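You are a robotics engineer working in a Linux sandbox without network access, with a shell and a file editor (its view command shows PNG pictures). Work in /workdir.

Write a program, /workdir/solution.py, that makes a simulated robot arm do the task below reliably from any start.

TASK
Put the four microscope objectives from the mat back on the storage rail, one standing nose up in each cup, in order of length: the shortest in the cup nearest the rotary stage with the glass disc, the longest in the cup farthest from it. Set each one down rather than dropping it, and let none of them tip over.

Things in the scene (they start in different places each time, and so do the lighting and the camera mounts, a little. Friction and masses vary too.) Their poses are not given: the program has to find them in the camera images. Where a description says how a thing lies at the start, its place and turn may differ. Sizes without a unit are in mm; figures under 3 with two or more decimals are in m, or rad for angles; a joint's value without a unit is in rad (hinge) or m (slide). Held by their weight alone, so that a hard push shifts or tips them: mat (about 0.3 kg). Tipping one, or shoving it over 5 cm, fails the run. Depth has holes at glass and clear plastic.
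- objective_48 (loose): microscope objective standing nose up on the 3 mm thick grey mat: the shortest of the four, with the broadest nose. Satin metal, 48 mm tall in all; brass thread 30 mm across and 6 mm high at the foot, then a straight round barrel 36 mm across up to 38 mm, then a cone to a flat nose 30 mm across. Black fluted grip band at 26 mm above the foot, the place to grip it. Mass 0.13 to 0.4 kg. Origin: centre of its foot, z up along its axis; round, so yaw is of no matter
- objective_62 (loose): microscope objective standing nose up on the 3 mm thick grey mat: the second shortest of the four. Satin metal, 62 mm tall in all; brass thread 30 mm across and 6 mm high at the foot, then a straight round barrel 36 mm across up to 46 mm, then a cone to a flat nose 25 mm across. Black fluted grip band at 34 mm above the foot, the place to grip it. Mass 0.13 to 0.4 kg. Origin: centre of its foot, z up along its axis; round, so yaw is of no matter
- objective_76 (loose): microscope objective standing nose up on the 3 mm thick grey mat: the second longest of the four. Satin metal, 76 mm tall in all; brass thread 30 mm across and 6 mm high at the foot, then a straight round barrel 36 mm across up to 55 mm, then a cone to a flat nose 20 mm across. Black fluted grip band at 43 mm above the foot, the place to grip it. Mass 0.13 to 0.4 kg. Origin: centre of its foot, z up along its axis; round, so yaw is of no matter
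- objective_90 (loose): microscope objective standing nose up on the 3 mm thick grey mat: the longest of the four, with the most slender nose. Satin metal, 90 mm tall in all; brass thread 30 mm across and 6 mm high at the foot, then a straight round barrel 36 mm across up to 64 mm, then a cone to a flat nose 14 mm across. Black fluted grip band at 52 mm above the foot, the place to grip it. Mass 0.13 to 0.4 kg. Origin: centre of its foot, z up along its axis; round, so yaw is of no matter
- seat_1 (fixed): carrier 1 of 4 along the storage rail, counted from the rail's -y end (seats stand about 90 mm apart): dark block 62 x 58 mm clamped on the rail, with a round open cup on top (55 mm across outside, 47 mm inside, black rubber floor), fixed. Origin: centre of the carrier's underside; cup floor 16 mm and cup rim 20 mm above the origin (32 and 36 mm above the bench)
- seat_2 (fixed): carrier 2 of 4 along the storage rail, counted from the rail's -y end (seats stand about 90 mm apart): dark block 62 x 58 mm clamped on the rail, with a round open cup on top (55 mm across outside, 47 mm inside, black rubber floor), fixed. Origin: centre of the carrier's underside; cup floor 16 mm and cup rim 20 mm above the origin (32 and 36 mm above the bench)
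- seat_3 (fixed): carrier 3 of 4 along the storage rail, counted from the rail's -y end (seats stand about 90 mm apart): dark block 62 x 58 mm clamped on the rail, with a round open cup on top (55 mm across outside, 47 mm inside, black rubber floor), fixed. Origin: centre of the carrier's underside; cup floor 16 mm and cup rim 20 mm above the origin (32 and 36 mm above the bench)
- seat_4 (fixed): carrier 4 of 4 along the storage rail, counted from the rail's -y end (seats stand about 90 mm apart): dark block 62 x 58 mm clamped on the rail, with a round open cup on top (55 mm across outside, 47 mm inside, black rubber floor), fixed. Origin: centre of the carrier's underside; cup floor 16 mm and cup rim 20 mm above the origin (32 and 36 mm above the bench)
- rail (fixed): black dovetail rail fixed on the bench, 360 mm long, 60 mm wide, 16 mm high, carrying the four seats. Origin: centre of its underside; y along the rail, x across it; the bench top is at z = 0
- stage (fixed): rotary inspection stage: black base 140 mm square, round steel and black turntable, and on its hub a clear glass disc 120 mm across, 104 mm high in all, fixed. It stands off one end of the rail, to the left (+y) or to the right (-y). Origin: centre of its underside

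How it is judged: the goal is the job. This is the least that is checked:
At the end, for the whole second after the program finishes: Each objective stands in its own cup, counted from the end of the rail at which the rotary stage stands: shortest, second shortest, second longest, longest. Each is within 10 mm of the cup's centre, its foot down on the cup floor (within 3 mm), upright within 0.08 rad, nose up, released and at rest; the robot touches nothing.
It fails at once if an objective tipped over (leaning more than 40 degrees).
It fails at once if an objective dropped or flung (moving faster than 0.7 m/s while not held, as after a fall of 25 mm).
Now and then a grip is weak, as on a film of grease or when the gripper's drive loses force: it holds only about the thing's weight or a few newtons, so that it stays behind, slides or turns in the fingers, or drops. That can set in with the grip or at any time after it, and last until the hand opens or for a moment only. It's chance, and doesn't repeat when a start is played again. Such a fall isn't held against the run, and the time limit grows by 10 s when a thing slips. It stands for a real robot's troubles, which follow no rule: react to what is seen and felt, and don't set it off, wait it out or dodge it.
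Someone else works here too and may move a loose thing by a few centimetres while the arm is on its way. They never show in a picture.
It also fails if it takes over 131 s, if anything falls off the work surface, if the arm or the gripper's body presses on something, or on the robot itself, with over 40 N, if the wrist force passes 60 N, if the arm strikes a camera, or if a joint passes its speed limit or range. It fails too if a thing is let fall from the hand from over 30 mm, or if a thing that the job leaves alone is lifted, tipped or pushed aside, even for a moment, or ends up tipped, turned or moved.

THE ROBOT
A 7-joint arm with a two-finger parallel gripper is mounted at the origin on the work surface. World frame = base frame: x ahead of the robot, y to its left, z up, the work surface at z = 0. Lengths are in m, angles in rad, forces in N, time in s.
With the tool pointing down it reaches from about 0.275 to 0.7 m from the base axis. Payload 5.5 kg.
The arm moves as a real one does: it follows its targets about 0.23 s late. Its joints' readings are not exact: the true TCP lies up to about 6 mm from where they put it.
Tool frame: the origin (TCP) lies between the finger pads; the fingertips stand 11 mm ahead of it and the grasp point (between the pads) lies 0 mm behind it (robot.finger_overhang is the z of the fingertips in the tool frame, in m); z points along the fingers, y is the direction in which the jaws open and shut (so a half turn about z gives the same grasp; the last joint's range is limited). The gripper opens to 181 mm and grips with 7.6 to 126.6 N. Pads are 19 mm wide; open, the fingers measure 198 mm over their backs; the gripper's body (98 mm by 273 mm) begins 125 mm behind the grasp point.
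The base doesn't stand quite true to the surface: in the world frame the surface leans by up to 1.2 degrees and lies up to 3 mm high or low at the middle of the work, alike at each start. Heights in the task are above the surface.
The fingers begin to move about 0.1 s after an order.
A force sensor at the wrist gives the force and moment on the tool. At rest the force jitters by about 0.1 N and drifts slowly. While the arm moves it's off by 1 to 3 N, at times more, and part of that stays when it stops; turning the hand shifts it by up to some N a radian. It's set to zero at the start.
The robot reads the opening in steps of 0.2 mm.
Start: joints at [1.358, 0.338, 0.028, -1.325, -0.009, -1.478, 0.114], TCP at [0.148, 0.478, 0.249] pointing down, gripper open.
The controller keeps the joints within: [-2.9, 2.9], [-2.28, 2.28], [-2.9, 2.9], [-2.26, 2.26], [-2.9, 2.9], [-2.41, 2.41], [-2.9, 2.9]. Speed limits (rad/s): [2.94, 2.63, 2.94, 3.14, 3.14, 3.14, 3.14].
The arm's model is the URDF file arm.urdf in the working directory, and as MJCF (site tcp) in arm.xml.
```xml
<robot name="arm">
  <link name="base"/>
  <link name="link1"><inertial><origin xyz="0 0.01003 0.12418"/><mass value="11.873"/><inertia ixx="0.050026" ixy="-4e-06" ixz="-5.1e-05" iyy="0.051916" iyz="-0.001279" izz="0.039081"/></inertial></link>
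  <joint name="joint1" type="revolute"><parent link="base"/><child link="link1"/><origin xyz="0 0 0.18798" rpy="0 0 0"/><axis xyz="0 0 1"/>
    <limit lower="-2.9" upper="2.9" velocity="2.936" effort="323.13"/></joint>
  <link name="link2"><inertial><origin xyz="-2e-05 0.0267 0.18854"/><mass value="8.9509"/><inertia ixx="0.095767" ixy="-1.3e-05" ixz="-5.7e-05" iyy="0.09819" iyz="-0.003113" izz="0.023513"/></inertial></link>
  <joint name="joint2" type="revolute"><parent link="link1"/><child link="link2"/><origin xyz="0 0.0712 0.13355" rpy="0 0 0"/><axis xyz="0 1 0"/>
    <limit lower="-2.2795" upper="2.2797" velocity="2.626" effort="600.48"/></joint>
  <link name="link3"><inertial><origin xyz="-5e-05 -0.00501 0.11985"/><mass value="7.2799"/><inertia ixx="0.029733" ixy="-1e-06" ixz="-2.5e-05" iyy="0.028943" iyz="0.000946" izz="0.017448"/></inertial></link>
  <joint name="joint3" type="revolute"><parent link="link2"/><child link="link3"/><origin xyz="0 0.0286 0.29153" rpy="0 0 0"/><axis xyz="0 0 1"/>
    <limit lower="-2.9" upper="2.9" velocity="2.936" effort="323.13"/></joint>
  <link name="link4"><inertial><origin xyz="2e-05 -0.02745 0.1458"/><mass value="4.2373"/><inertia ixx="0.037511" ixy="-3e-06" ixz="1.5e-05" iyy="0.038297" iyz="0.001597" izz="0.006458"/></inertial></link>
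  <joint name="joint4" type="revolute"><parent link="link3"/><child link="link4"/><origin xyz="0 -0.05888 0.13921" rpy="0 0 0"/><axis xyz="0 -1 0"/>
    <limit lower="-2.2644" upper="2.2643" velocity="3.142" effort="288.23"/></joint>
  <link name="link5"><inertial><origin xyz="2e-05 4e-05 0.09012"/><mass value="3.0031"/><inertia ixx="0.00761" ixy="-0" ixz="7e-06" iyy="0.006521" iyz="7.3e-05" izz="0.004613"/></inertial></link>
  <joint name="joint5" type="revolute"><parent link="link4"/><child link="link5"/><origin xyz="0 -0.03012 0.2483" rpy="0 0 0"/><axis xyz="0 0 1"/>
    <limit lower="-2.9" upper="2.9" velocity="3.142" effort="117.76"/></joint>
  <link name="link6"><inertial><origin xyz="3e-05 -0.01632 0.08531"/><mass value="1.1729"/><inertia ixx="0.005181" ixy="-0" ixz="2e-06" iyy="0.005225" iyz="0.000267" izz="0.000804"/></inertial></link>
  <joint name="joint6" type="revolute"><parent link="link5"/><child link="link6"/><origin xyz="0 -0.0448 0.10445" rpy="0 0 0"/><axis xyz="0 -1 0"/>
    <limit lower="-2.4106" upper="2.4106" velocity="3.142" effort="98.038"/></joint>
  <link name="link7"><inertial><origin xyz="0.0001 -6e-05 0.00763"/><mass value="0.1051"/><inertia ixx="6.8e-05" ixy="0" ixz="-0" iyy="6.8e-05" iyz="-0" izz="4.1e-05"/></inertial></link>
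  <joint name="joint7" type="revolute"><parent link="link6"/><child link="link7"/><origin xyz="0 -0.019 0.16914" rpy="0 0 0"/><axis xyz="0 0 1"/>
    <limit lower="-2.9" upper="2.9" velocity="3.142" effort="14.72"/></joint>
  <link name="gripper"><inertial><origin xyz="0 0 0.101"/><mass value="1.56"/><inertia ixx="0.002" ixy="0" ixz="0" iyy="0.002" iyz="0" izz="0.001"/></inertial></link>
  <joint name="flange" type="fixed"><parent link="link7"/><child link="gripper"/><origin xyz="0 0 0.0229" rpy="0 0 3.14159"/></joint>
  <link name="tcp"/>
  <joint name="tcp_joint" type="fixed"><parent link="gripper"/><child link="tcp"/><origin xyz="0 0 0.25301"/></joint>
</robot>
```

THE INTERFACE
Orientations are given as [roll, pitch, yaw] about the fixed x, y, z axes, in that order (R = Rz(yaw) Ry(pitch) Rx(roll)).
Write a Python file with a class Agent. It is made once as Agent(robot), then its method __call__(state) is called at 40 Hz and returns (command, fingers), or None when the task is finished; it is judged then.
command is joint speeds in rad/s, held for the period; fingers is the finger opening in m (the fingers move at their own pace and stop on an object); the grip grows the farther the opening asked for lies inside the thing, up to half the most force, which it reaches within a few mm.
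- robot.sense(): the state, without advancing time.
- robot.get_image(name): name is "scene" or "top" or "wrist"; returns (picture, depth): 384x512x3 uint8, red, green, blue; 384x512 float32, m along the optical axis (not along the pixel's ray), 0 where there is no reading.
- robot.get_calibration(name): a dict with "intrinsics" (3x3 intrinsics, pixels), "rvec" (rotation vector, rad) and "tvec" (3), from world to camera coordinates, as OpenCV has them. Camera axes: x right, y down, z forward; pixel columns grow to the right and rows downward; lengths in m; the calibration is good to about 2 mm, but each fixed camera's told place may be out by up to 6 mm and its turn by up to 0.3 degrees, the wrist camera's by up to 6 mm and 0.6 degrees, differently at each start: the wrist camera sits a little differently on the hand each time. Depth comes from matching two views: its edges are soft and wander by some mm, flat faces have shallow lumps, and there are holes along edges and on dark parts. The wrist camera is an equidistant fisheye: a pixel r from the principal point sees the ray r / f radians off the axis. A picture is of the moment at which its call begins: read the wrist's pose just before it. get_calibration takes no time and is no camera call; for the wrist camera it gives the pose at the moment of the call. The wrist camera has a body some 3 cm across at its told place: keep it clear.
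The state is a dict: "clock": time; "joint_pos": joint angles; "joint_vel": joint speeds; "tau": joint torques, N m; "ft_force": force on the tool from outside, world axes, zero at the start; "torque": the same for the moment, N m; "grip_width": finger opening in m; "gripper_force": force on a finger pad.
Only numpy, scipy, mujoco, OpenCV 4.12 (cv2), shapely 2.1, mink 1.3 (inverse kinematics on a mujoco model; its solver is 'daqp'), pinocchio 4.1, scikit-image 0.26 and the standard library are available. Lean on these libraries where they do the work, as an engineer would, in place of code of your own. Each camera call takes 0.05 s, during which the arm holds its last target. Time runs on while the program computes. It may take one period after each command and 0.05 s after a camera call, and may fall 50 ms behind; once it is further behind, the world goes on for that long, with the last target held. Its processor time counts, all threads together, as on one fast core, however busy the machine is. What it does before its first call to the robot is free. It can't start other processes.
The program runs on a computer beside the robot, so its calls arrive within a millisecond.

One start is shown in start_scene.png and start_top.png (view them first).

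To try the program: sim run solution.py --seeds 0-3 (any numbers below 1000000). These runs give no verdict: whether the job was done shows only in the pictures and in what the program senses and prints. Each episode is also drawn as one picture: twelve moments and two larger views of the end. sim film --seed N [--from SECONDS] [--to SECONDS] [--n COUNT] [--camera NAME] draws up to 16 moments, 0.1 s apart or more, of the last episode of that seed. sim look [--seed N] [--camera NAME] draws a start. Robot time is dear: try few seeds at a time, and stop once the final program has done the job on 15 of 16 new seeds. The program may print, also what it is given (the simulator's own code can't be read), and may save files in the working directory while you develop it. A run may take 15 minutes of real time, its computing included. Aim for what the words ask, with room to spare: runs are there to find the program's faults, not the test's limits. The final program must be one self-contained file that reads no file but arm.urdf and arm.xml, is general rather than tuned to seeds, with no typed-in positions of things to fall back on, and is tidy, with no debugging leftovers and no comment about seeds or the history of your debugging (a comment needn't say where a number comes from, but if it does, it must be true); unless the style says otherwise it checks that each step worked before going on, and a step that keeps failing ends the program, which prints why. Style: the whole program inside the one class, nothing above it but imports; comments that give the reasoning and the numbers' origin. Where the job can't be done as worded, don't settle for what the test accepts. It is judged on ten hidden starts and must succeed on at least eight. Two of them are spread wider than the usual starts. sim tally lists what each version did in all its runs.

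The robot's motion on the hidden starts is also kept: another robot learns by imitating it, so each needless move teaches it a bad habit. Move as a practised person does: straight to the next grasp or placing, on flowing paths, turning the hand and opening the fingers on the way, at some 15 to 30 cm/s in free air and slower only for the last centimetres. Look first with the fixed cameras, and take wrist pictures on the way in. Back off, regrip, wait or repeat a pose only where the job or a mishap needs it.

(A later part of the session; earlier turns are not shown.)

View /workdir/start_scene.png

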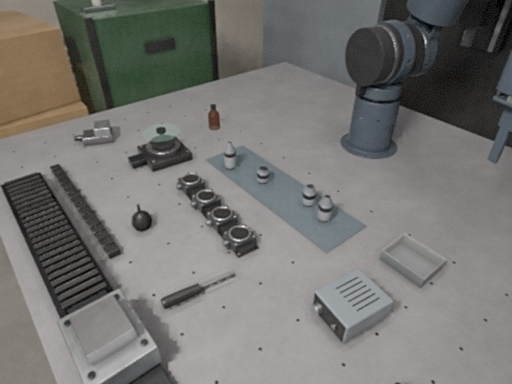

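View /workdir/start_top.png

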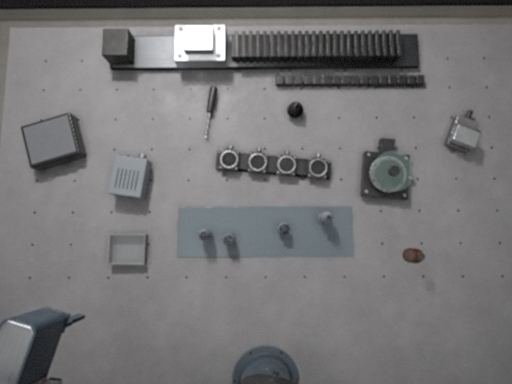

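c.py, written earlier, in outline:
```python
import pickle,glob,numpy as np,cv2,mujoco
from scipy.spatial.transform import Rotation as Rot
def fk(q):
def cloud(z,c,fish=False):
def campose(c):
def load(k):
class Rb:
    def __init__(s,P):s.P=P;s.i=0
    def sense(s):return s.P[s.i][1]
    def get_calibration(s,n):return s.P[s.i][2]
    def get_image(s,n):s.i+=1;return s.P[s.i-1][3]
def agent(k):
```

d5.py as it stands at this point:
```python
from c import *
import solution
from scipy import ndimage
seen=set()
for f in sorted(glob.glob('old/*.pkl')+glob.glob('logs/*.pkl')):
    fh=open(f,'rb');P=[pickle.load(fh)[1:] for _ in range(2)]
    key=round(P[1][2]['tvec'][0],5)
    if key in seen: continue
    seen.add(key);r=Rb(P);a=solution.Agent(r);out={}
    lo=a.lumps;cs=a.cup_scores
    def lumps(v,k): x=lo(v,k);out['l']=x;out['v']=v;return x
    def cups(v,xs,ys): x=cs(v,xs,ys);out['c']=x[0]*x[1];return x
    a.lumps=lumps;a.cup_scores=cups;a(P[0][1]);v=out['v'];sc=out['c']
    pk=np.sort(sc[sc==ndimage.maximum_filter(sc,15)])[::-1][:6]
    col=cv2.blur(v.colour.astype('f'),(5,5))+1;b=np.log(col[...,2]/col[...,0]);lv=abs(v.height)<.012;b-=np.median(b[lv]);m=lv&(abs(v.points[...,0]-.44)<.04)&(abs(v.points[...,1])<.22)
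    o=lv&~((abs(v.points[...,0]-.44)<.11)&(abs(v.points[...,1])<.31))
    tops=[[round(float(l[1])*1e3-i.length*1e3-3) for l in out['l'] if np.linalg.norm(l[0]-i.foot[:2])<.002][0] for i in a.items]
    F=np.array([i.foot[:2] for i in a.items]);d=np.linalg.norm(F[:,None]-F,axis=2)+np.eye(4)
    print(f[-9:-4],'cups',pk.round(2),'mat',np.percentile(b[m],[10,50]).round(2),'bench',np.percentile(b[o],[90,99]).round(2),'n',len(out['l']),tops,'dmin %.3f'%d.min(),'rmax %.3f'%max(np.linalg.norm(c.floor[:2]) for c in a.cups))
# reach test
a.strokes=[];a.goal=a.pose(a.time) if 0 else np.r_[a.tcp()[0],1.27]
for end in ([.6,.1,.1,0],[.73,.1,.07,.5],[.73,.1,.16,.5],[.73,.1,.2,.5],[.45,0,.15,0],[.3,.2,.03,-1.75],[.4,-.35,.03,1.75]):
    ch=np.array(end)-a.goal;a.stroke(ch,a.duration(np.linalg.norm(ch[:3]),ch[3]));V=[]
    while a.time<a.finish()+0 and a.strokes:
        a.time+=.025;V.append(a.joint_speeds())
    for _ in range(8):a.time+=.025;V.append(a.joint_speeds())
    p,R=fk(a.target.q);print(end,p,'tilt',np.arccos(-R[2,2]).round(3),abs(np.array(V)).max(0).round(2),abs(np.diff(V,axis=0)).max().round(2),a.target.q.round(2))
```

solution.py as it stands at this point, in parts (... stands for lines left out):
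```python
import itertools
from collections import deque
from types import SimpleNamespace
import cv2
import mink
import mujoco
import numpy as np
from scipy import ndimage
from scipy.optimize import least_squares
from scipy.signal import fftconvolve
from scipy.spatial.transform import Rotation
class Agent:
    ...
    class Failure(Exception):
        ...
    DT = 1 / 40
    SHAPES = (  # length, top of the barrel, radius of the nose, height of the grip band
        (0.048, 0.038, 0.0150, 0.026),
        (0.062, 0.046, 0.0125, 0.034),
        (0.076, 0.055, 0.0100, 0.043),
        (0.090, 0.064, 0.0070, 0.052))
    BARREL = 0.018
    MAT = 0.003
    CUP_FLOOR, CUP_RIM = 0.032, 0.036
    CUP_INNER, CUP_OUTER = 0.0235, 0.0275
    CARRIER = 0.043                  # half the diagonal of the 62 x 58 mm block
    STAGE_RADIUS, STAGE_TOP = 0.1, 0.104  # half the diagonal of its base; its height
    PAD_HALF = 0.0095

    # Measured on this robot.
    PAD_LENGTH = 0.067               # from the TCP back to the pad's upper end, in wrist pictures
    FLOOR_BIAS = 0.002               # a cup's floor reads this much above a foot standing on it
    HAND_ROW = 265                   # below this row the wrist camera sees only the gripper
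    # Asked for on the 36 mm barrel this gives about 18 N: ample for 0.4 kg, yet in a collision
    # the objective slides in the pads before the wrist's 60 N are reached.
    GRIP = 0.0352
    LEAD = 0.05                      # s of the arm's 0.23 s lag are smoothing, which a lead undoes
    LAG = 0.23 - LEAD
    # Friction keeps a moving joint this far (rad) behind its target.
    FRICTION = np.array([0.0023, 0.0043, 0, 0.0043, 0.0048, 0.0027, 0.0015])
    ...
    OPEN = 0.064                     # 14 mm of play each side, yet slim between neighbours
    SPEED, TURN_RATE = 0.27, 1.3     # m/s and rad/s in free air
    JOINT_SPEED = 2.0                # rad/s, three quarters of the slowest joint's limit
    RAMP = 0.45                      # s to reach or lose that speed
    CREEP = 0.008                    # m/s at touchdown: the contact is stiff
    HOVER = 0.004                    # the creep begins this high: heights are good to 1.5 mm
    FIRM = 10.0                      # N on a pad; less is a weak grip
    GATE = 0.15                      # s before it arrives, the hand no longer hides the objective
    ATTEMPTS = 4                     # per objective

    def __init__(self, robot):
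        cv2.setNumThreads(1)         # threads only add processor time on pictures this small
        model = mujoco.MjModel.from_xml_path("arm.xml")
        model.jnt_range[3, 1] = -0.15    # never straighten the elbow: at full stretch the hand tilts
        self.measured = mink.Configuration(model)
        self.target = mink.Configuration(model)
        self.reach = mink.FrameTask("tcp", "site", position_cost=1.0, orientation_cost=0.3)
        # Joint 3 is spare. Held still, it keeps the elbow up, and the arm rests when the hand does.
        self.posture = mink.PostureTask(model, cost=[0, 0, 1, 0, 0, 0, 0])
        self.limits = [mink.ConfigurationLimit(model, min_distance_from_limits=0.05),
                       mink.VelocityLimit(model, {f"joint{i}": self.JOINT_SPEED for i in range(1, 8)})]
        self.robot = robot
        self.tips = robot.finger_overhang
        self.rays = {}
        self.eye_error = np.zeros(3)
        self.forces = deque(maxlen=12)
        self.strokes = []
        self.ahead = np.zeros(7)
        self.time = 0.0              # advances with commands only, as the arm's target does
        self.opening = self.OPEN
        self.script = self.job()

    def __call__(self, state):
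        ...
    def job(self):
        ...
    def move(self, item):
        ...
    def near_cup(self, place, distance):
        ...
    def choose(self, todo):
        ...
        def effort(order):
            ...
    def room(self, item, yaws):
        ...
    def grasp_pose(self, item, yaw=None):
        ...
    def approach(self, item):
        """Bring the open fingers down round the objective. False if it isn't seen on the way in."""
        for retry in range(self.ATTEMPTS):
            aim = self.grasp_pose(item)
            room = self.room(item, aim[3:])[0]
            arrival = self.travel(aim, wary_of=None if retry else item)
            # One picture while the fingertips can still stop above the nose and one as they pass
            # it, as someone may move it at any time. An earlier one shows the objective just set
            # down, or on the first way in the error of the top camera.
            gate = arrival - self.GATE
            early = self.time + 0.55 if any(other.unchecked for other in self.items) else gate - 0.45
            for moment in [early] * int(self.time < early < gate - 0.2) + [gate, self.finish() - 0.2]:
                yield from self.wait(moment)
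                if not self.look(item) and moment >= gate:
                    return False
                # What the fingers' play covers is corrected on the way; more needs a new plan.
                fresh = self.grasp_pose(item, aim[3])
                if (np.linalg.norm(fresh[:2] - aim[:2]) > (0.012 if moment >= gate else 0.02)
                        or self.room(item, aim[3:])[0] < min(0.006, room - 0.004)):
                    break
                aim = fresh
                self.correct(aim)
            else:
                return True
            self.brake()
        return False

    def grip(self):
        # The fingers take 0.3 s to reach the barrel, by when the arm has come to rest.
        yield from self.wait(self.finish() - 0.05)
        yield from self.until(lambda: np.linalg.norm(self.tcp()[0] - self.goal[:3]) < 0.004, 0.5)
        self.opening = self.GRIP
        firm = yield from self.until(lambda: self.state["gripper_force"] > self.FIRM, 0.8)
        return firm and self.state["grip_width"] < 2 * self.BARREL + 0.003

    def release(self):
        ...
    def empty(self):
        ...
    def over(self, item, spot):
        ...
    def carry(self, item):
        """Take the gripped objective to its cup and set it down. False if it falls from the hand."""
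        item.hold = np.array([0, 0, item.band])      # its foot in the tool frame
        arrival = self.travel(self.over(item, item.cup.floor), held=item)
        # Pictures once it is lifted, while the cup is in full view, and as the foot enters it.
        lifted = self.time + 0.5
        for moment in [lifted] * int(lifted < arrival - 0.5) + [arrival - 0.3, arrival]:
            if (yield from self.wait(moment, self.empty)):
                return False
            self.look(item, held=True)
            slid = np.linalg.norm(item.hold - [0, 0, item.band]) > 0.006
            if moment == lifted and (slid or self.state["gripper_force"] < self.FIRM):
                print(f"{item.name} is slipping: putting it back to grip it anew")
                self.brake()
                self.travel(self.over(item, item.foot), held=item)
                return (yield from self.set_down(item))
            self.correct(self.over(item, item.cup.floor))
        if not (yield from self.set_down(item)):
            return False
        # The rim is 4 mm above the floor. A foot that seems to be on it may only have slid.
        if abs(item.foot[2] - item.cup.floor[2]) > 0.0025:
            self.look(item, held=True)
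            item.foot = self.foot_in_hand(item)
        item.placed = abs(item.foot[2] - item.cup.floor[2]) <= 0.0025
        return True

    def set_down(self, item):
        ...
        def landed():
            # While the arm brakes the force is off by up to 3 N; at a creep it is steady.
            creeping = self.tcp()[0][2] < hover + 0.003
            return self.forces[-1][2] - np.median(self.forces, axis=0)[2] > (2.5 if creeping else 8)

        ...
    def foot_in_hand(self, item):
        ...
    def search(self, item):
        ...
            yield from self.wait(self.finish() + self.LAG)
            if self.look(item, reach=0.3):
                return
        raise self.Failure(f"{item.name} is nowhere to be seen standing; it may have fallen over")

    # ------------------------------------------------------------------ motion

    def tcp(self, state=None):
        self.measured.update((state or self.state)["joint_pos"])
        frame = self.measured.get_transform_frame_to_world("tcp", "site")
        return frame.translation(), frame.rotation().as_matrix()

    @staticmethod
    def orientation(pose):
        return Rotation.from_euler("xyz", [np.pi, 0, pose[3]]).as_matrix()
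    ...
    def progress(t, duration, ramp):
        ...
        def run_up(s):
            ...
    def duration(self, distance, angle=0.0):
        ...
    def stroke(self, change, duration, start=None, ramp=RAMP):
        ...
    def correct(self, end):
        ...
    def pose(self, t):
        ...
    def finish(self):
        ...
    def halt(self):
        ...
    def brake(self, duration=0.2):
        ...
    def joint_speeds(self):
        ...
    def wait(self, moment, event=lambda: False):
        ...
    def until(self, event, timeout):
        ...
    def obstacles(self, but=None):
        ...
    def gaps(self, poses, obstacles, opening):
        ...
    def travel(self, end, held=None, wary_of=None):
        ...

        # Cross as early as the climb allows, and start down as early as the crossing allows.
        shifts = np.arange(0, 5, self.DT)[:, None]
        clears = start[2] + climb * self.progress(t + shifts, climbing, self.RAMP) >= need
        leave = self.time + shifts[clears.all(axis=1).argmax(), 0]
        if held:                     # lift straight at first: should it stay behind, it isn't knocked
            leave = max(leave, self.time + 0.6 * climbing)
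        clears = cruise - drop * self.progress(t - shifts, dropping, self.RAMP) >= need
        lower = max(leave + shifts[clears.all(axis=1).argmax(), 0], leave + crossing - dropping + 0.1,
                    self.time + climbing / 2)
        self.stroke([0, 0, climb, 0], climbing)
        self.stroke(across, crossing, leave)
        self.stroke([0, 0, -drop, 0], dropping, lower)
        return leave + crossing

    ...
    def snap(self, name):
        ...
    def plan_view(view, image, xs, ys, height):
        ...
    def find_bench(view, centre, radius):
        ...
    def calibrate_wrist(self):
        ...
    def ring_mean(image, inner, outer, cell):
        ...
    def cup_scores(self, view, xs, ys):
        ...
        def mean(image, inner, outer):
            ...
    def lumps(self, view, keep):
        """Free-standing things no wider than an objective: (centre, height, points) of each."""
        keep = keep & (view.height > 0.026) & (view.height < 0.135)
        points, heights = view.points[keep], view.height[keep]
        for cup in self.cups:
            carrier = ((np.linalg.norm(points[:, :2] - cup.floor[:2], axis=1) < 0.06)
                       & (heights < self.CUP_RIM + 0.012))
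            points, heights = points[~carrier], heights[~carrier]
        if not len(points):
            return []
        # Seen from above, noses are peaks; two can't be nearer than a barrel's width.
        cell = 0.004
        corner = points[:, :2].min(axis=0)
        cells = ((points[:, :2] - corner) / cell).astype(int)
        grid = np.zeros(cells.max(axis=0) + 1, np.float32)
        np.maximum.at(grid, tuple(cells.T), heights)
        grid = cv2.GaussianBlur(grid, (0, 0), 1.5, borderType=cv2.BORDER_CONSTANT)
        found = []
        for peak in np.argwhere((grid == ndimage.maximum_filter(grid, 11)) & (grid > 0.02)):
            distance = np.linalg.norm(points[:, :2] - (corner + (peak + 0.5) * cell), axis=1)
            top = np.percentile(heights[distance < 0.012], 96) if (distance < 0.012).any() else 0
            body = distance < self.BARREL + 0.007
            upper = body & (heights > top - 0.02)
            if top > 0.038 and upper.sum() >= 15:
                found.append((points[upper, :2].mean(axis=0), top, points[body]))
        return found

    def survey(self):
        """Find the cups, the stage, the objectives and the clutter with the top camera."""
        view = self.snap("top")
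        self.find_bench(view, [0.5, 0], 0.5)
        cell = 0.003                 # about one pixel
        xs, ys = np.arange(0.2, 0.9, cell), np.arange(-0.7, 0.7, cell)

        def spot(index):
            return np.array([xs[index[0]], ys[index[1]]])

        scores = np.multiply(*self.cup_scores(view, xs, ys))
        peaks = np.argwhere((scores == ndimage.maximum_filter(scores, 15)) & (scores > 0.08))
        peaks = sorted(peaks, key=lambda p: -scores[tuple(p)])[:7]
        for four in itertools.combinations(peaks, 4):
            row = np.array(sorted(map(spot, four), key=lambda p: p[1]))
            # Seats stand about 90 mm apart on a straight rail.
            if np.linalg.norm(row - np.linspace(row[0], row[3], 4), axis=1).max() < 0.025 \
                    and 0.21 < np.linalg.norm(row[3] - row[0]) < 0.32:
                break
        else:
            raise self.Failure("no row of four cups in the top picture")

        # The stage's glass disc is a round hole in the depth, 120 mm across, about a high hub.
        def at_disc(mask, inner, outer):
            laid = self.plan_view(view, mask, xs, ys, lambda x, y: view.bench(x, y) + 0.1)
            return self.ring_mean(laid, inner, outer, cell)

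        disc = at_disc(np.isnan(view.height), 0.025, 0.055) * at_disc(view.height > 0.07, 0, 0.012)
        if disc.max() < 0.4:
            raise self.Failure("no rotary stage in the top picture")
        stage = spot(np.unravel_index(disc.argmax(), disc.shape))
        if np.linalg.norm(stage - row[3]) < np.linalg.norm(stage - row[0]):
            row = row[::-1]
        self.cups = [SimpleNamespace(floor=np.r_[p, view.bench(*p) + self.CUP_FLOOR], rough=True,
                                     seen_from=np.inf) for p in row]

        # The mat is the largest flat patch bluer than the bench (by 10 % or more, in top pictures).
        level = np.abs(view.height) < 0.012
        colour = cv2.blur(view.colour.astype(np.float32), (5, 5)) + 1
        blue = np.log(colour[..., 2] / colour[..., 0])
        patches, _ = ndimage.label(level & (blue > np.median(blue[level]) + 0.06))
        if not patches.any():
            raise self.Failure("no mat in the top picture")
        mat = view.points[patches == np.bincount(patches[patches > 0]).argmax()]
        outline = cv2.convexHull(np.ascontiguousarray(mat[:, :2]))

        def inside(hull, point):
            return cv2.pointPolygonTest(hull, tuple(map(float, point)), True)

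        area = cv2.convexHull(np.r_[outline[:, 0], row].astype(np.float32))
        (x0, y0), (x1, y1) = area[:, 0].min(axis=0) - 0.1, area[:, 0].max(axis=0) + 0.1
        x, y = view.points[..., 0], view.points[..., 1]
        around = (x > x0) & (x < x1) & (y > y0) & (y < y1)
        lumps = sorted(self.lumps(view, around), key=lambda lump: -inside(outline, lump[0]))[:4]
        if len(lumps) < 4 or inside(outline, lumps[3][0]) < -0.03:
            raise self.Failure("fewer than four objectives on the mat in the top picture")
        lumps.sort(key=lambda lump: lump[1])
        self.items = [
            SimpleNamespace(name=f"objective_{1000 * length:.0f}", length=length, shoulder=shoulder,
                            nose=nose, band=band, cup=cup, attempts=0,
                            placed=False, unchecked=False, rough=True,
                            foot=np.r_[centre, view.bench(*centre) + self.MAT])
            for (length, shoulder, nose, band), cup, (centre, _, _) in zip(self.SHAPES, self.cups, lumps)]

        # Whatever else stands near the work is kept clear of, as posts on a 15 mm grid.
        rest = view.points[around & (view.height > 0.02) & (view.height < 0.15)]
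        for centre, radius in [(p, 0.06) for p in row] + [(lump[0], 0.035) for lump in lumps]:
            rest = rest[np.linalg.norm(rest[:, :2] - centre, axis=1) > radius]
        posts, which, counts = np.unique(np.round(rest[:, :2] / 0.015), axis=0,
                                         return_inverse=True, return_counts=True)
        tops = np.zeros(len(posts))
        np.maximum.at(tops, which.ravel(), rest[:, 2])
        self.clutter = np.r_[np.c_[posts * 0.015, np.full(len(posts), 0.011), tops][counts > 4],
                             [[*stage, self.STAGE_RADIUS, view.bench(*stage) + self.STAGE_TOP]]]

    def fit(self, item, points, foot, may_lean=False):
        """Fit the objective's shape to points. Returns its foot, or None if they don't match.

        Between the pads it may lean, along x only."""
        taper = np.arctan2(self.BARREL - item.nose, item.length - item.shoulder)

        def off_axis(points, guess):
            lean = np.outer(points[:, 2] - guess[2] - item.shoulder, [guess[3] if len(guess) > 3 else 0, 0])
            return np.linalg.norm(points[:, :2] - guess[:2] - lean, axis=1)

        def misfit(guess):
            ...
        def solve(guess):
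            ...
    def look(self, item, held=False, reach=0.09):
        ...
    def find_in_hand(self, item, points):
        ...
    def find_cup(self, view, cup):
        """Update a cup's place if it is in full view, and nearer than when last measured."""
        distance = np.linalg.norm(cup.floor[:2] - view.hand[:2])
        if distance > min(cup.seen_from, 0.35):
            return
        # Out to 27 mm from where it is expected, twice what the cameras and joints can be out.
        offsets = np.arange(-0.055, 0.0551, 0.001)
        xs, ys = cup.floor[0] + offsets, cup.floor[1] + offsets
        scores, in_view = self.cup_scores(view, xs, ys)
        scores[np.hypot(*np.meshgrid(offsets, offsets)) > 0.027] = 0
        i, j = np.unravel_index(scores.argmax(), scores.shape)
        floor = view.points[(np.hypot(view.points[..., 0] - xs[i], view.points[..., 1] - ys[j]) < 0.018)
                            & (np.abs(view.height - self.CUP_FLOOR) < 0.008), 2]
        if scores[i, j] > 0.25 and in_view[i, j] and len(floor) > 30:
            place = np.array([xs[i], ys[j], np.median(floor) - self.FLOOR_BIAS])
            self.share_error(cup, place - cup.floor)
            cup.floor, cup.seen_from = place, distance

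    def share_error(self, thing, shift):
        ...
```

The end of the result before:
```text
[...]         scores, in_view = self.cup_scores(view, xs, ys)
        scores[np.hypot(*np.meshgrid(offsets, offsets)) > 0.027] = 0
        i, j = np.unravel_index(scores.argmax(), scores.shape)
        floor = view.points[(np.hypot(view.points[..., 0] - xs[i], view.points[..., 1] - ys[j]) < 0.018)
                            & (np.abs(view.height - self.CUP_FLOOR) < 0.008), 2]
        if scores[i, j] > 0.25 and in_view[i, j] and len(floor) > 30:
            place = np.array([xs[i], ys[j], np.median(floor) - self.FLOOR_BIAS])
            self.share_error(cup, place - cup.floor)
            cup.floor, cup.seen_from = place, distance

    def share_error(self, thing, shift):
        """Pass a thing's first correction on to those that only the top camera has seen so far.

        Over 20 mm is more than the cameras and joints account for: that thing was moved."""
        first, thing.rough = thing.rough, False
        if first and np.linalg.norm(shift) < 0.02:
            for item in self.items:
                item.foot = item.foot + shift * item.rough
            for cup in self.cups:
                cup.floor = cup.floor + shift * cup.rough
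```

```bash
cd /workdir; cat > d7.py <<'E'
from c import *
import os
out=[]
for f in sorted(glob.glob('old/*.pkl')+glob.glob('logs/*.pkl'),key=os.path.basename)[-13:]:
    fh=open(f,'rb');L=[]
    while 1:
        try:x=pickle.load(fh)
        except Exception:break
        if x[0]=='L':L.append(x[1:])
    F=np.array([l[0]['ft_force'][2] for l in L]);o=np.array([l[2] for l in L])
    d=np.array([F[i]-np.median(F[max(0,i-11):i+1]) for i in range(len(F))])
    for i in np.where((o[1:]>.05)&(o[:-1]<.05))[0]+1:
        if d[i]>2.4: out.append((d[i-35:i].max(),d[i],d[i+1]))
out=np.array(out);print(len(out),np.sort(out[:,0])[-10:],np.sort(out[:,1])[:10],np.sort(out[:,2])[:10])
E
python d7.py
python - <<'E'
s=open('solution.py').read()
def rep(a,b):
    global s
    assert s.count(a)==1,(a,s.count(a)); s=s.replace(a,b)
def between(a,b,new):
    global s
    i=s.index(a); j=s.index(b,i) if b else len(s); s=s[:i]+new+s[j:]
between("    # Asked for on the 36","    def __init__",'''    # Asked for on the 36 mm barrel this gives about 18 N: ample for 0.4 kg, yet an objective
    # that is pressed down slides in the pads at some 35 N, well short of the wrist's 60 N.
    GRIP = 0.0352
    # Friction keeps a moving joint this far (rad) behind its target.
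    FRICTION = np.array([0.0023, 0.0043, 0, 0.0043, 0.0048, 0.0027, 0.0015])

    # Chosen.
    LEAD = 0.05                      # s taken off the arm's lag by running ahead; more overshoots
    LAG = 0.23 - LEAD
    OPEN = 0.064                     # 14 mm of play each side, yet slim between neighbours
    SPEED, TURN_RATE = 0.27, 1.3     # m/s and rad/s in free air
    RAMP = 0.45                      # s to reach or lose that speed
    JOINT_SPEED = 2.0                # rad/s, three quarters of the slowest joint's limit
    CREEP = 0.008                    # m/s at touchdown: the contact is stiff
    HOVER = 0.004                    # the creep begins this far up, level with a cup's rim
    FIRM = 10.0                      # N on a pad; less is a weak grip
    GATE = 0.15                      # s before it arrives, the hand no longer hides the objective
    ATTEMPTS = 4                     # per objective

''')
rep("""            # While the arm brakes the force is off by up to 3 N; at a creep it is steady.
""","""            # The force is off by 1 to 3 N while the arm moves, so at speed it takes more to be sure.
""")
rep("(2.5 if creeping else 8)","(3.5 if creeping else 8)")
rep("""        clears = cruise - drop * self.progress(t - shifts, dropping, self.RAMP) >= need
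""","""        height = start[2] + climb * self.progress(t + leave - self.time, climbing, self.RAMP)
        clears = height - drop * self.progress(t - shifts, dropping, self.RAMP) >= need - 1e-6
""")
rep("Free-standing things no wider than an objective: (centre, height, points) of each.","Peaks among the kept pixels that may be objectives: (centre, height, points) of each.")
rep("# Out to 27 mm from where it is expected, twice what the cameras and joints can be out.","# Search out to 27 mm: the top camera's place for a cup has been up to 16 mm off.")
rep("scores[i, j] > 0.25","scores[i, j] > 0.2")
rep("""            for moment in [early] * int(self.time < early < gate - 0.2) + [gate, self.finish() - 0.2]:
""","""            moments = [early] if self.time < early < gate - 0.2 else []
            for moment in moments + [gate, self.finish() - 0.2]:
""")
rep("""        for moment in [lifted] * int(lifted < arrival - 0.5) + [arrival - 0.3, arrival]:
""","""        moments = [lifted] if lifted < arrival - 0.5 else []
        for moment in moments + [arrival - 0.3, arrival]:
""")
rep("""    def grip(self):
""","""    def grip(self):
        \"\"\"Close the fingers. True if they press firmly on something as wide as a barrel.\"\"\"
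""")
rep("""    def tcp(self, state=None):
""","""    def tcp(self, state=None):
        \"\"\"The TCP's place and rotation by the joints' readings.\"\"\"
""")
between("    def survey","    def fit(",'''    def survey(self):
        """Find the cups, the stage, the objectives and the clutter with the top camera."""
        view = self.snap("top")
        self.find_bench(view, [0.5, 0], 0.5)
        # A grid of about one pixel over more than the arm can reach.
        xs, ys = np.arange(0.2, 0.9, 0.003), np.arange(-0.7, 0.7, 0.003)
        row, stage = self.find_row(view, xs, ys), self.find_stage(view, xs, ys)
        if np.linalg.norm(stage - row[3]) < np.linalg.norm(stage - row[0]):
            row = row[::-1]
        # rough: seen by the top camera only. seen_from: the distance of the best wrist picture.
        self.cups = [SimpleNamespace(floor=np.r_[p, view.bench(*p) + self.CUP_FLOOR], rough=True,
                                     seen_from=np.inf) for p in row]

        mat = self.find_mat(view)
        work = np.r_[mat[:, 0], row]
        level = view.points[..., :2]
        around = ((level > work.min(axis=0) - 0.1) & (level < work.max(axis=0) + 0.1)).all(axis=2)

        def inside_mat(lump):
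            return cv2.pointPolygonTest(mat, tuple(map(float, lump[0])), True)

        lumps = sorted(self.lumps(view, around), key=inside_mat)[-4:]
        if len(lumps) < 4 or inside_mat(lumps[0]) < -0.03:
            raise self.Failure("fewer than four objectives on the mat in the top picture")
        centres = [centre for centre, _, _ in sorted(lumps, key=lambda lump: lump[1])]
        self.items = [
            SimpleNamespace(name=f"objective_{1000 * length:.0f}", length=length, shoulder=shoulder,
                            nose=nose, band=band, cup=cup, rough=True, attempts=0, placed=False,
                            unchecked=False, foot=np.r_[centre, view.bench(*centre) + self.MAT])
            for (length, shoulder, nose, band), cup, centre in zip(self.SHAPES, self.cups, centres)]

        # Whatever else stands near the work is kept clear of, as posts on a 15 mm grid. The depth
        # misses the stage's glass, so the stage is added by its given size.
        rest = view.points[around & (view.height > 0.02) & (view.height < 0.15)]
        for centre, radius in [(p, 0.06) for p in row] + [(p, 0.035) for p in centres]:
            rest = rest[np.linalg.norm(rest[:, :2] - centre, axis=1) > radius]
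        posts, which, counts = np.unique(np.round(rest[:, :2] / 0.015), axis=0,
                                         return_inverse=True, return_counts=True)
        tops = np.zeros(len(posts))
        np.maximum.at(tops, which.ravel(), rest[:, 2])
        self.clutter = np.r_[np.c_[posts * 0.015, np.full(len(posts), 0.011), tops][counts > 4],
                             [[*stage, self.STAGE_RADIUS, view.bench(*stage) + self.STAGE_TOP]]]

    def find_row(self, view, xs, ys):
        """The best four cups that stand in a line, about 90 mm apart."""
        scores = np.multiply(*self.cup_scores(view, xs, ys))
        peaks = np.argwhere((scores == ndimage.maximum_filter(scores, 15)) & (scores > 0.08))
        spots = [(xs[i], ys[j]) for i, j in sorted(peaks, key=lambda p: -scores[tuple(p)])[:7]]
        for four in itertools.combinations(spots, 4):
            row = np.array(sorted(four, key=lambda spot: spot[1]))
            uneven = np.linalg.norm(row - np.linspace(row[0], row[3], 4), axis=1).max()
            if uneven < 0.025 and 0.21 < np.linalg.norm(row[3] - row[0]) < 0.32:
                return row
        raise self.Failure("no row of four cups in the top picture")

    def find_stage(self, view, xs, ys):
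        """Its glass disc is a round hole in the depth, 120 mm across, about a high hub."""
        def share(mask, inner, outer):
            laid = self.plan_view(view, mask, xs, ys, lambda x, y: view.bench(x, y) + self.STAGE_TOP)
            return self.ring_mean(laid, inner, outer, xs[1] - xs[0])

        scores = share(np.isnan(view.height), 0.025, 0.055) * share(view.height > 0.07, 0, 0.012)
        if scores.max() < 0.4:
            raise self.Failure("no rotary stage in the top picture")
        i, j = np.unravel_index(scores.argmax(), scores.shape)
        return np.array([xs[i], ys[j]])

    def find_mat(self, view):
        """The outline of the largest flat patch bluer than the bench: the mat is some 10 % bluer."""
        flat = np.abs(view.height) < 0.012
        colour = cv2.blur(view.colour.astype(np.float32), (5, 5)) + 1
        blue = np.log(colour[..., 2] / colour[..., 0])
        patches, count = ndimage.label(flat & (blue > np.median(blue[flat]) + 0.06))
        if not count:
            raise self.Failure("no mat in the top picture")
        mat = view.points[patches == np.bincount(patches[patches > 0]).argmax()]
        return cv2.convexHull(np.ascontiguousarray(mat[:, :2]))

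''')
open('solution.py','w').write(s)
E
python d5.py 2>&1 | cut -c1-130 | head -24; sed -n '/def set_down/,/def calibrate_wrist/p' solution.py; awk 'length>110' solution.py
```

```text
64 [2.0011 2.0301 2.0525 2.1127 2.1147 2.2336 2.3111 2.6003 2.6528 2.7614] [2.5148 2.6177 2.8521 2.9423 3.4301 3.6688 4.0118 4.1881 4.4565 4.5733] [ 8.9017  8.9946  9.0881  9.107  11.2302 12.1294 12.6985 13.8362 16.0554 16.475 ]
/workdir/d5.py:27: RuntimeWarning: invalid value encountered in arccos
  p,R=fk(a.target.q);print(end,p,'tilt',np.arccos(-R[2,2]).round(3),abs(np.array(V)).max(0).round(2),abs(np.diff(V,axis=0)).max().
13294 cups [0.35 0.34 0.32 0.32 0.09 0.07] mat [0.09 0.1 ] bench [0.   0.02] n 8 [2, 1, -2, -5] dmin 0.067 rmax 0.691
13295 cups [0.35 0.33 0.3  0.29 0.09 0.03] mat [0.12 0.13] bench [0.   0.03] n 7 [-1, 1, -6, -6] dmin 0.081 rmax 0.695
17230 cups [0.32 0.32 0.31 0.3  0.07 0.06] mat [0.09 0.1 ] bench [0.   0.02] n 6 [0, -2, -2, -6] dmin 0.093 rmax 0.659
17234 cups [0.36 0.33 0.32 0.3  0.12 0.07] mat [0.13 0.14] bench [0.   0.04] n 6 [-1, -1, -4, -3] dmin 0.101 rmax 0.684
25837 cups [0.36 0.36 0.35 0.34 0.05 0.04] mat [0.09 0.1 ] bench [0.   0.01] n 7 [1, 0, 1, -4] dmin 0.082 rmax 0.709
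25838 cups [0.31 0.29 0.28 0.28 0.07 0.07] mat [0.11 0.12] bench [0.   0.02] n 8 [3, 1, -2, -3] dmin 0.085 rmax 0.689
25840 cups [0.34 0.34 0.32 0.32 0.06 0.04] mat [0.11 0.12] bench [0.   0.03] n 6 [2, -4, 0, 0] dmin 0.064 rmax 0.653
25842 cups [0.4  0.39 0.34 0.34 0.08 0.06] mat [0.11 0.12] bench [0.   0.03] n 11 [2, 3, -3, -9] dmin 0.070 rmax 0.692
30288 cups [0.41 0.39 0.38 0.38 0.06 0.06] mat [0.09 0.1 ] bench [0.   0.02] n 7 [5, 1, -3, -4] dmin 0.070 rmax 0.626
30323 cups [0.32 0.3  0.26 0.25 0.07 0.06] mat [0.14 0.15] bench [0.   0.03] n 6 [2, -1, -4, -5] dmin 0.107 rmax 0.690
30343 cups [0.37 0.32 0.32 0.3  0.06 0.05] mat [0.09 0.1 ] bench [0.   0.02] n 7 [1, -3, -6, -5] dmin 0.066 rmax 0.706
30370 cups [0.33 0.33 0.33 0.32 0.05 0.05] mat [0.12 0.13] bench [0.   0.02] n 6 [6, -2, -2, -7] dmin 0.064 rmax 0.669
11754 cups [0.44 0.41 0.35 0.35 0.12 0.04] mat [0.1  0.11] bench [0.   0.02] n 6 [1, 0, -5, -5] dmin 0.067 rmax 0.686
11758 cups [0.29 0.28 0.28 0.27 0.12 0.05] mat [0.09 0.1 ] bench [0.   0.02] n 6 [0, 0, -1, -7] dmin 0.074 rmax 0.631
11756 cups [0.37 0.37 0.36 0.33 0.06 0.05] mat [0.16 0.17] bench [0.   0.03] n 5 [1, -3, 0, -6] dmin 0.087 rmax 0.704
11761 cups [0.32 0.32 0.31 0.27 0.06 0.02] mat [0.12 0.13] bench [0.   0.02] n 11 [3, 1, -1, -3] dmin 0.108 rmax 0.717
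20349 cups [0.36 0.33 0.33 0.32 0.06 0.05] mat [0.12 0.13] bench [0.   0.03] n 8 [4, 0, -1, -7] dmin 0.090 rmax 0.702
20350 cups [0.38 0.35 0.33 0.3  0.1  0.03] mat [0.11 0.13] bench [0.   0.02] n 5 [1, 1, -1, -8] dmin 0.076 rmax 0.675
20351 cups [0.26 0.25 0.24 0.23 0.07 0.05] mat [0.11 0.12] bench [0.   0.03] n 10 [-1, 3, 0, -8] dmin 0.075 rmax 0.670
20352 cups [0.35 0.34 0.34 0.33 0.05 0.04] mat [0.1  0.11] bench [0.   0.02] n 8 [3, 3, -2, -4] dmin 0.073 rmax 0.703
30486 cups [0.37 0.36 0.34 0.33 0.05 0.05] mat [0.11 0.13] bench [0.   0.02] n 8 [3, -1, -2, -8] dmin 0.100 rmax 0.676
30487 cups [0.34 0.32 0.29 0.24 0.06 0.05] mat [0.11 0.12] bench [0.   0.02] n 6 [0, -4, -6, -4] dmin 0.088 rmax 0.693
    def set_down(self, item):
        """End the planned way by creeping down until the ground is felt. False if it falls first."""
        def landed():
            # The force is off by 1 to 3 N while the arm moves, so at speed it takes more to be sure.
            creeping = self.tcp()[0][2] < hover + 0.003
            return self.forces[-1][2] - np.median(self.forces, axis=0)[2] > (3.5 if creeping else 8)

        hover, depth = self.goal[2], self.HOVER + 0.007
        self.stroke([0, 0, -depth, 0], depth / self.CREEP, self.finish() - 0.2, ramp=0.05)
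        yield from self.wait(self.finish() + self.LAG, lambda: landed() or self.empty())
        if self.empty():
            return False
        # The target runs ahead of the arm: take back what it has gained, or the arm presses on.
        self.halt()
        self.stroke([0, 0, self.tcp()[0][2] - self.goal[2], 0], 0.1)
        item.foot = self.foot_in_hand(item)
        return True

    def foot_in_hand(self, item):
        place, turn = self.tcp()
        return place + turn @ item.hold

    def search(self, item):
        """Open the hand and look down on where the objective was last; if need be, from farther."""
        self.brake()
        self.opening = self.OPEN
        # The gripper's body hides what lies behind the fingers, so the later looks start farther back.
        backwards = -self.orientation(self.goal)[:2, 0]
        for back, above in ((0, item.length + self.tips + 0.025), (0.05, 0.14), (0.13, 0.16)):
            height = max(item.foot[2] + above, self.goal[2])
            pose = np.r_[item.foot[:2] + back * backwards, height, self.goal[3]]
            if np.linalg.norm(pose[:2] - self.goal[:2]) < 0.02:
                pose[:2] = self.goal[:2]
            self.travel(pose)
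            yield from self.wait(self.finish() + self.LAG)
            if self.look(item, reach=0.3):
                return
        raise self.Failure(f"{item.name} is nowhere to be seen standing; it may have fallen over")

    # ------------------------------------------------------------------ motion

    def tcp(self, state=None):
        """The TCP's place and rotation by the joints' readings."""
        self.measured.update((state or self.state)["joint_pos"])
        frame = self.measured.get_transform_frame_to_world("tcp", "site")
        return frame.translation(), frame.rotation().as_matrix()

    @staticmethod
    def orientation(pose):
        return Rotation.from_euler("xyz", [np.pi, 0, pose[3]]).as_matrix()

    @staticmethod
    def progress(t, duration, ramp):
        """From 0 to 1 at a steady speed, with half-cosine ramps of speed at both ends."""
        ramp = min(ramp, duration / 2)

        def run_up(s):
            r = np.clip(s, 0, ramp)
            return r / 2 - ramp / (2 * np.pi) * np.sin(np.pi * r / ramp) + np.maximum(s - ramp, 0)
        t = np.clip(t, 0, duration)
        return (run_up(t) - run_up(t - duration + ramp)) / (duration - ramp)

    def duration(self, distance, angle=0.0):
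        """Time for a stroke; a short one accelerates no harder than a long one."""
        steady = max(abs(distance) / self.SPEED, abs(angle) / self.TURN_RATE)
        return max(steady + self.RAMP if steady > self.RAMP else 2 * np.sqrt(steady * self.RAMP), 0.1)

    def stroke(self, change, duration, start=None, ramp=RAMP):
        change = np.asarray(change, float)
        self.strokes.append((change, self.time if start is None else start, duration, ramp))
        self.goal = self.goal + change

    def correct(self, end):
        self.stroke(end - self.goal, np.clip(self.finish() - self.time, 0.2, 0.4))

    def pose(self, t):
        return self.goal - sum(change * (1 - self.progress(t - start, duration, ramp))
                               for change, start, duration, ramp in self.strokes)

    def finish(self):
        return max([self.time] + [start + duration for _, start, duration, _ in self.strokes])

    def halt(self):
        self.goal, self.strokes = self.pose(self.time), []

    def brake(self, duration=0.2):
        """Drop the plan and come to rest, by the second half of a stroke at the present speed."""
        speed = (self.pose(self.time) - self.pose(self.time - self.DT)) / self.DT
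        self.halt()
        self.goal = self.goal - speed * duration / 2
        self.stroke(speed * duration, 2 * duration, self.time - duration)

    def joint_speeds(self):
        pose = self.pose(self.time)
        self.strokes = [s for s in self.strokes if s[1] + s[2] > self.time - self.DT]
        self.reach.set_target(mink.SE3.from_rotation_and_translation(
            mink.SO3.from_matrix(self.orientation(pose)), pose[:3]))
        speeds = mink.solve_ik(self.target, [self.reach, self.posture], self.DT, "daqp",
                               damping=2e-5, limits=self.limits)
        self.target.integrate_inplace(speeds, self.DT)
        # Run ahead by the lead, and by the friction: otherwise the light wrist starts before the
        # shoulder and the hand swerves. The latter fades out near rest, where it would overshoot.
        wanted = self.LEAD * speeds + self.FRICTION * np.tanh(speeds / 0.03)
        command = np.clip(speeds + (wanted - self.ahead) / self.DT, -self.JOINT_SPEED, self.JOINT_SPEED)
        self.ahead += (command - speeds) * self.DT
        return command

    def wait(self, moment, event=lambda: False):
        """Let the strokes run until the moment; True if the event came first."""
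        while self.time < moment:
            if event():
                return True
            yield
        return False

    def until(self, event, timeout):
        return (yield from self.wait(self.time + timeout, event))

    def obstacles(self, but=None):
        """Everything near the work as upright cylinders: rows of x, y, radius, top."""
        rows = [[*o.foot[:2], self.BARREL, o.foot[2] + o.length] for o in self.items if o is not but]
        rows += [[*cup.floor[:2], self.CARRIER, cup.floor[2] + self.CUP_RIM - self.CUP_FLOOR]
                 for cup in self.cups]
        return np.r_[rows, self.clutter]

    def gaps(self, poses, obstacles, opening):
        """Level distance, per pose and obstacle, from the box that holds both fingers."""
        dx, dy = np.moveaxis(obstacles[None, :, :2] - poses[:, None, :2], 2, 0)
        cos, sin = np.cos(poses[:, 3:4]), np.sin(poses[:, 3:4])
        # A finger is 19 mm wide and 8.5 mm thick at the tip, and a few mm more farther up.
        return np.hypot(np.maximum(np.abs(cos * dx + sin * dy) - 0.012, 0),
                        np.maximum(np.abs(cos * dy - sin * dx) - opening / 2 - 0.011, 0)) - obstacles[:, 2]

    def travel(self, end, held=None, wary_of=None):
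        """Plan up, across and down to the end pose, as low and as overlapped as is safe.

        Returns the moment at which the hand is over the end."""
        start = self.goal
        across = (end - start) * [1, 1, 0, 1]
        length = np.linalg.norm(across[:2])
        crossing = self.duration(length, across[3])
        t = np.linspace(0, crossing, 60)
        done = self.progress(t, crossing, self.RAMP)
        poses = start + np.outer(done, across)

        # How high the TCP must be at each point of the way.
        things = self.obstacles(but=held)
        parts = [(self.gaps(poses, things, self.opening), self.tips)]
        if held:
            centres = np.linalg.norm(things[None, :, :2] - poses[:, None, :2], axis=2)
            parts.append((centres - things[:, 2] - self.BARREL, held.hold[2]))
        need = np.full(len(t), -np.inf)
        for gaps, hang in parts:
            clear = things[:, 3] + hang + 0.012
            margin = np.full(len(things), 0.028)
            counts = np.ones(gaps.shape, bool)
            for row, height, away in ((0, start[2], done), (-1, end[2], 1 - done)):
                # What the hand stands beside at either end gets a smaller margin, and what it
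                # stands around or on counts only from 6 mm away.
                low = clear > height
                margin = np.where(low & (gaps[row] > 0), np.minimum(margin, 0.6 * gaps[row]), margin)
                counts &= ~np.outer(away * length < 0.006, low & (gaps[row] <= 0))
            need = np.maximum(need, np.where(counts & (gaps < margin), clear, -np.inf).max(axis=1))

        if wary_of and length > 0.02:
            # Until the picture that confirms its place, there must be room to stop above the nose.
            gate = (t < crossing - self.GATE) & (t > crossing - 2 * self.GATE)
            need[gate] = np.maximum(need[gate], wary_of.foot[2] + wary_of.length + self.tips + 0.025)

        # A little higher than needed lets the corners be rounded. A hand that starts higher
        # than that comes down on a straight slope.
        cruise = max(end[2], need.max() + (0.004 if held else 0.012))
        if start[2] >= need.max() and (held or length < 0.1):
            cruise = max(start[2], end[2])
        if held and length < 0.006 and start[2] < end[2]:
            cruise += 0.006          # only being set down anew in its cup: lift it off the rim
        climb, drop = cruise - start[2], cruise - end[2]
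        climbing = self.duration(climb) if climb >= 0 else max(self.duration(climb), crossing - 0.2)
        dropping = self.duration(1.3 * drop)

        # Cross as early as the climb allows, and start down as early as the crossing allows.
        shifts = np.arange(0, 5, self.DT)[:, None]
        clears = start[2] + climb * self.progress(t + shifts, climbing, self.RAMP) >= need
        leave = self.time + shifts[clears.all(axis=1).argmax(), 0]
        if held:                     # lift straight at first: should it stay behind, it isn't knocked
            leave = max(leave, self.time + 0.6 * climbing)
        height = start[2] + climb * self.progress(t + leave - self.time, climbing, self.RAMP)
        clears = height - drop * self.progress(t - shifts, dropping, self.RAMP) >= need - 1e-6
        lower = max(leave + shifts[clears.all(axis=1).argmax(), 0], leave + crossing - dropping + 0.1,
                    self.time + climbing / 2)
        self.stroke([0, 0, climb, 0], climbing)
        self.stroke(across, crossing, leave)
        self.stroke([0, 0, -drop, 0], dropping, lower)
        return leave + crossing

    # ------------------------------------------------------------------ pictures

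    def snap(self, name):
        """A picture with its world points (NaN without depth) and the poses it was taken from."""
        hand, hand_turn = self.tcp(self.robot.sense())
        told = self.robot.get_calibration(name)
        colour, depth = self.robot.get_image(name)
        view = SimpleNamespace(fisheye=name == "wrist", hand=hand, hand_turn=hand_turn,
                               matrix=told["intrinsics"], turn=cv2.Rodrigues(told["rvec"])[0])
        view.eye = -view.turn.T @ told["tvec"]
        if view.fisheye:
            view.eye -= hand_turn @ self.eye_error
            colour, depth = colour[:self.HAND_ROW], depth[:self.HAND_ROW]
        if name not in self.rays:
            pixels = np.indices(depth.shape)[::-1].transpose(1, 2, 0)
            flat = (pixels - view.matrix[:2, 2]) / view.matrix[0, 0]
            if view.fisheye:
                angle = np.maximum(np.linalg.norm(flat, axis=2, keepdims=True), 1e-9)
                flat *= np.tan(angle) / angle
            self.rays[name] = np.dstack([flat, np.ones(depth.shape)]).astype(np.float32)
        view.colour = colour
        view.points = cv2.transform(self.rays[name] * np.where(depth > 0, depth, np.nan)[..., None],
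                                    np.c_[view.turn.T, view.eye])
        return view

    @staticmethod
    def plan_view(view, image, xs, ys, height):
        """The image laid on a grid of the world, at the given height; 0 outside the picture."""
        x, y = np.meshgrid(xs, ys, indexing="ij")
        local = (np.dstack([x, y, height(x, y)]) - view.eye) @ view.turn.T
        flat = local[..., :2] / local[..., 2:]
        if view.fisheye:
            slope = np.maximum(np.linalg.norm(flat, axis=2, keepdims=True), 1e-9)
            flat *= np.arctan(slope) / slope
        pixels = (flat * view.matrix[0, 0] + view.matrix[:2, 2]).astype(np.float32)
        return cv2.remap(image.astype(np.float32), pixels, None, cv2.INTER_NEAREST
                         if image.dtype == bool else cv2.INTER_LINEAR, borderValue=0)

    @staticmethod
    def find_bench(view, centre, radius):
        """Fit the bench's plane near the centre; leaves it and the heights above it in the view."""
        points = view.points[::5, ::5].reshape(-1, 3)
        points = points[(np.linalg.norm(points[:, :2] - centre, axis=1) < radius)
                        & (np.abs(points[:, 2]) < 0.03)]
        terms = np.c_[points[:, :2], np.ones(len(points))]
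        plane = np.array([0, 0, np.median(points[:, 2])])
        for tolerance in (0.012, 0.006, 0.004, 0.003):
            near = np.abs(points[:, 2] - terms @ plane) < tolerance
            plane = np.linalg.lstsq(terms[near], points[near, 2], rcond=None)[0]
        view.bench = lambda x, y: plane[0] * x + plane[1] * y + plane[2]
        view.height = view.points @ np.float32([-plane[0], -plane[1], 1]) - np.float32(plane[2])

    def calibrate_wrist(self):
```

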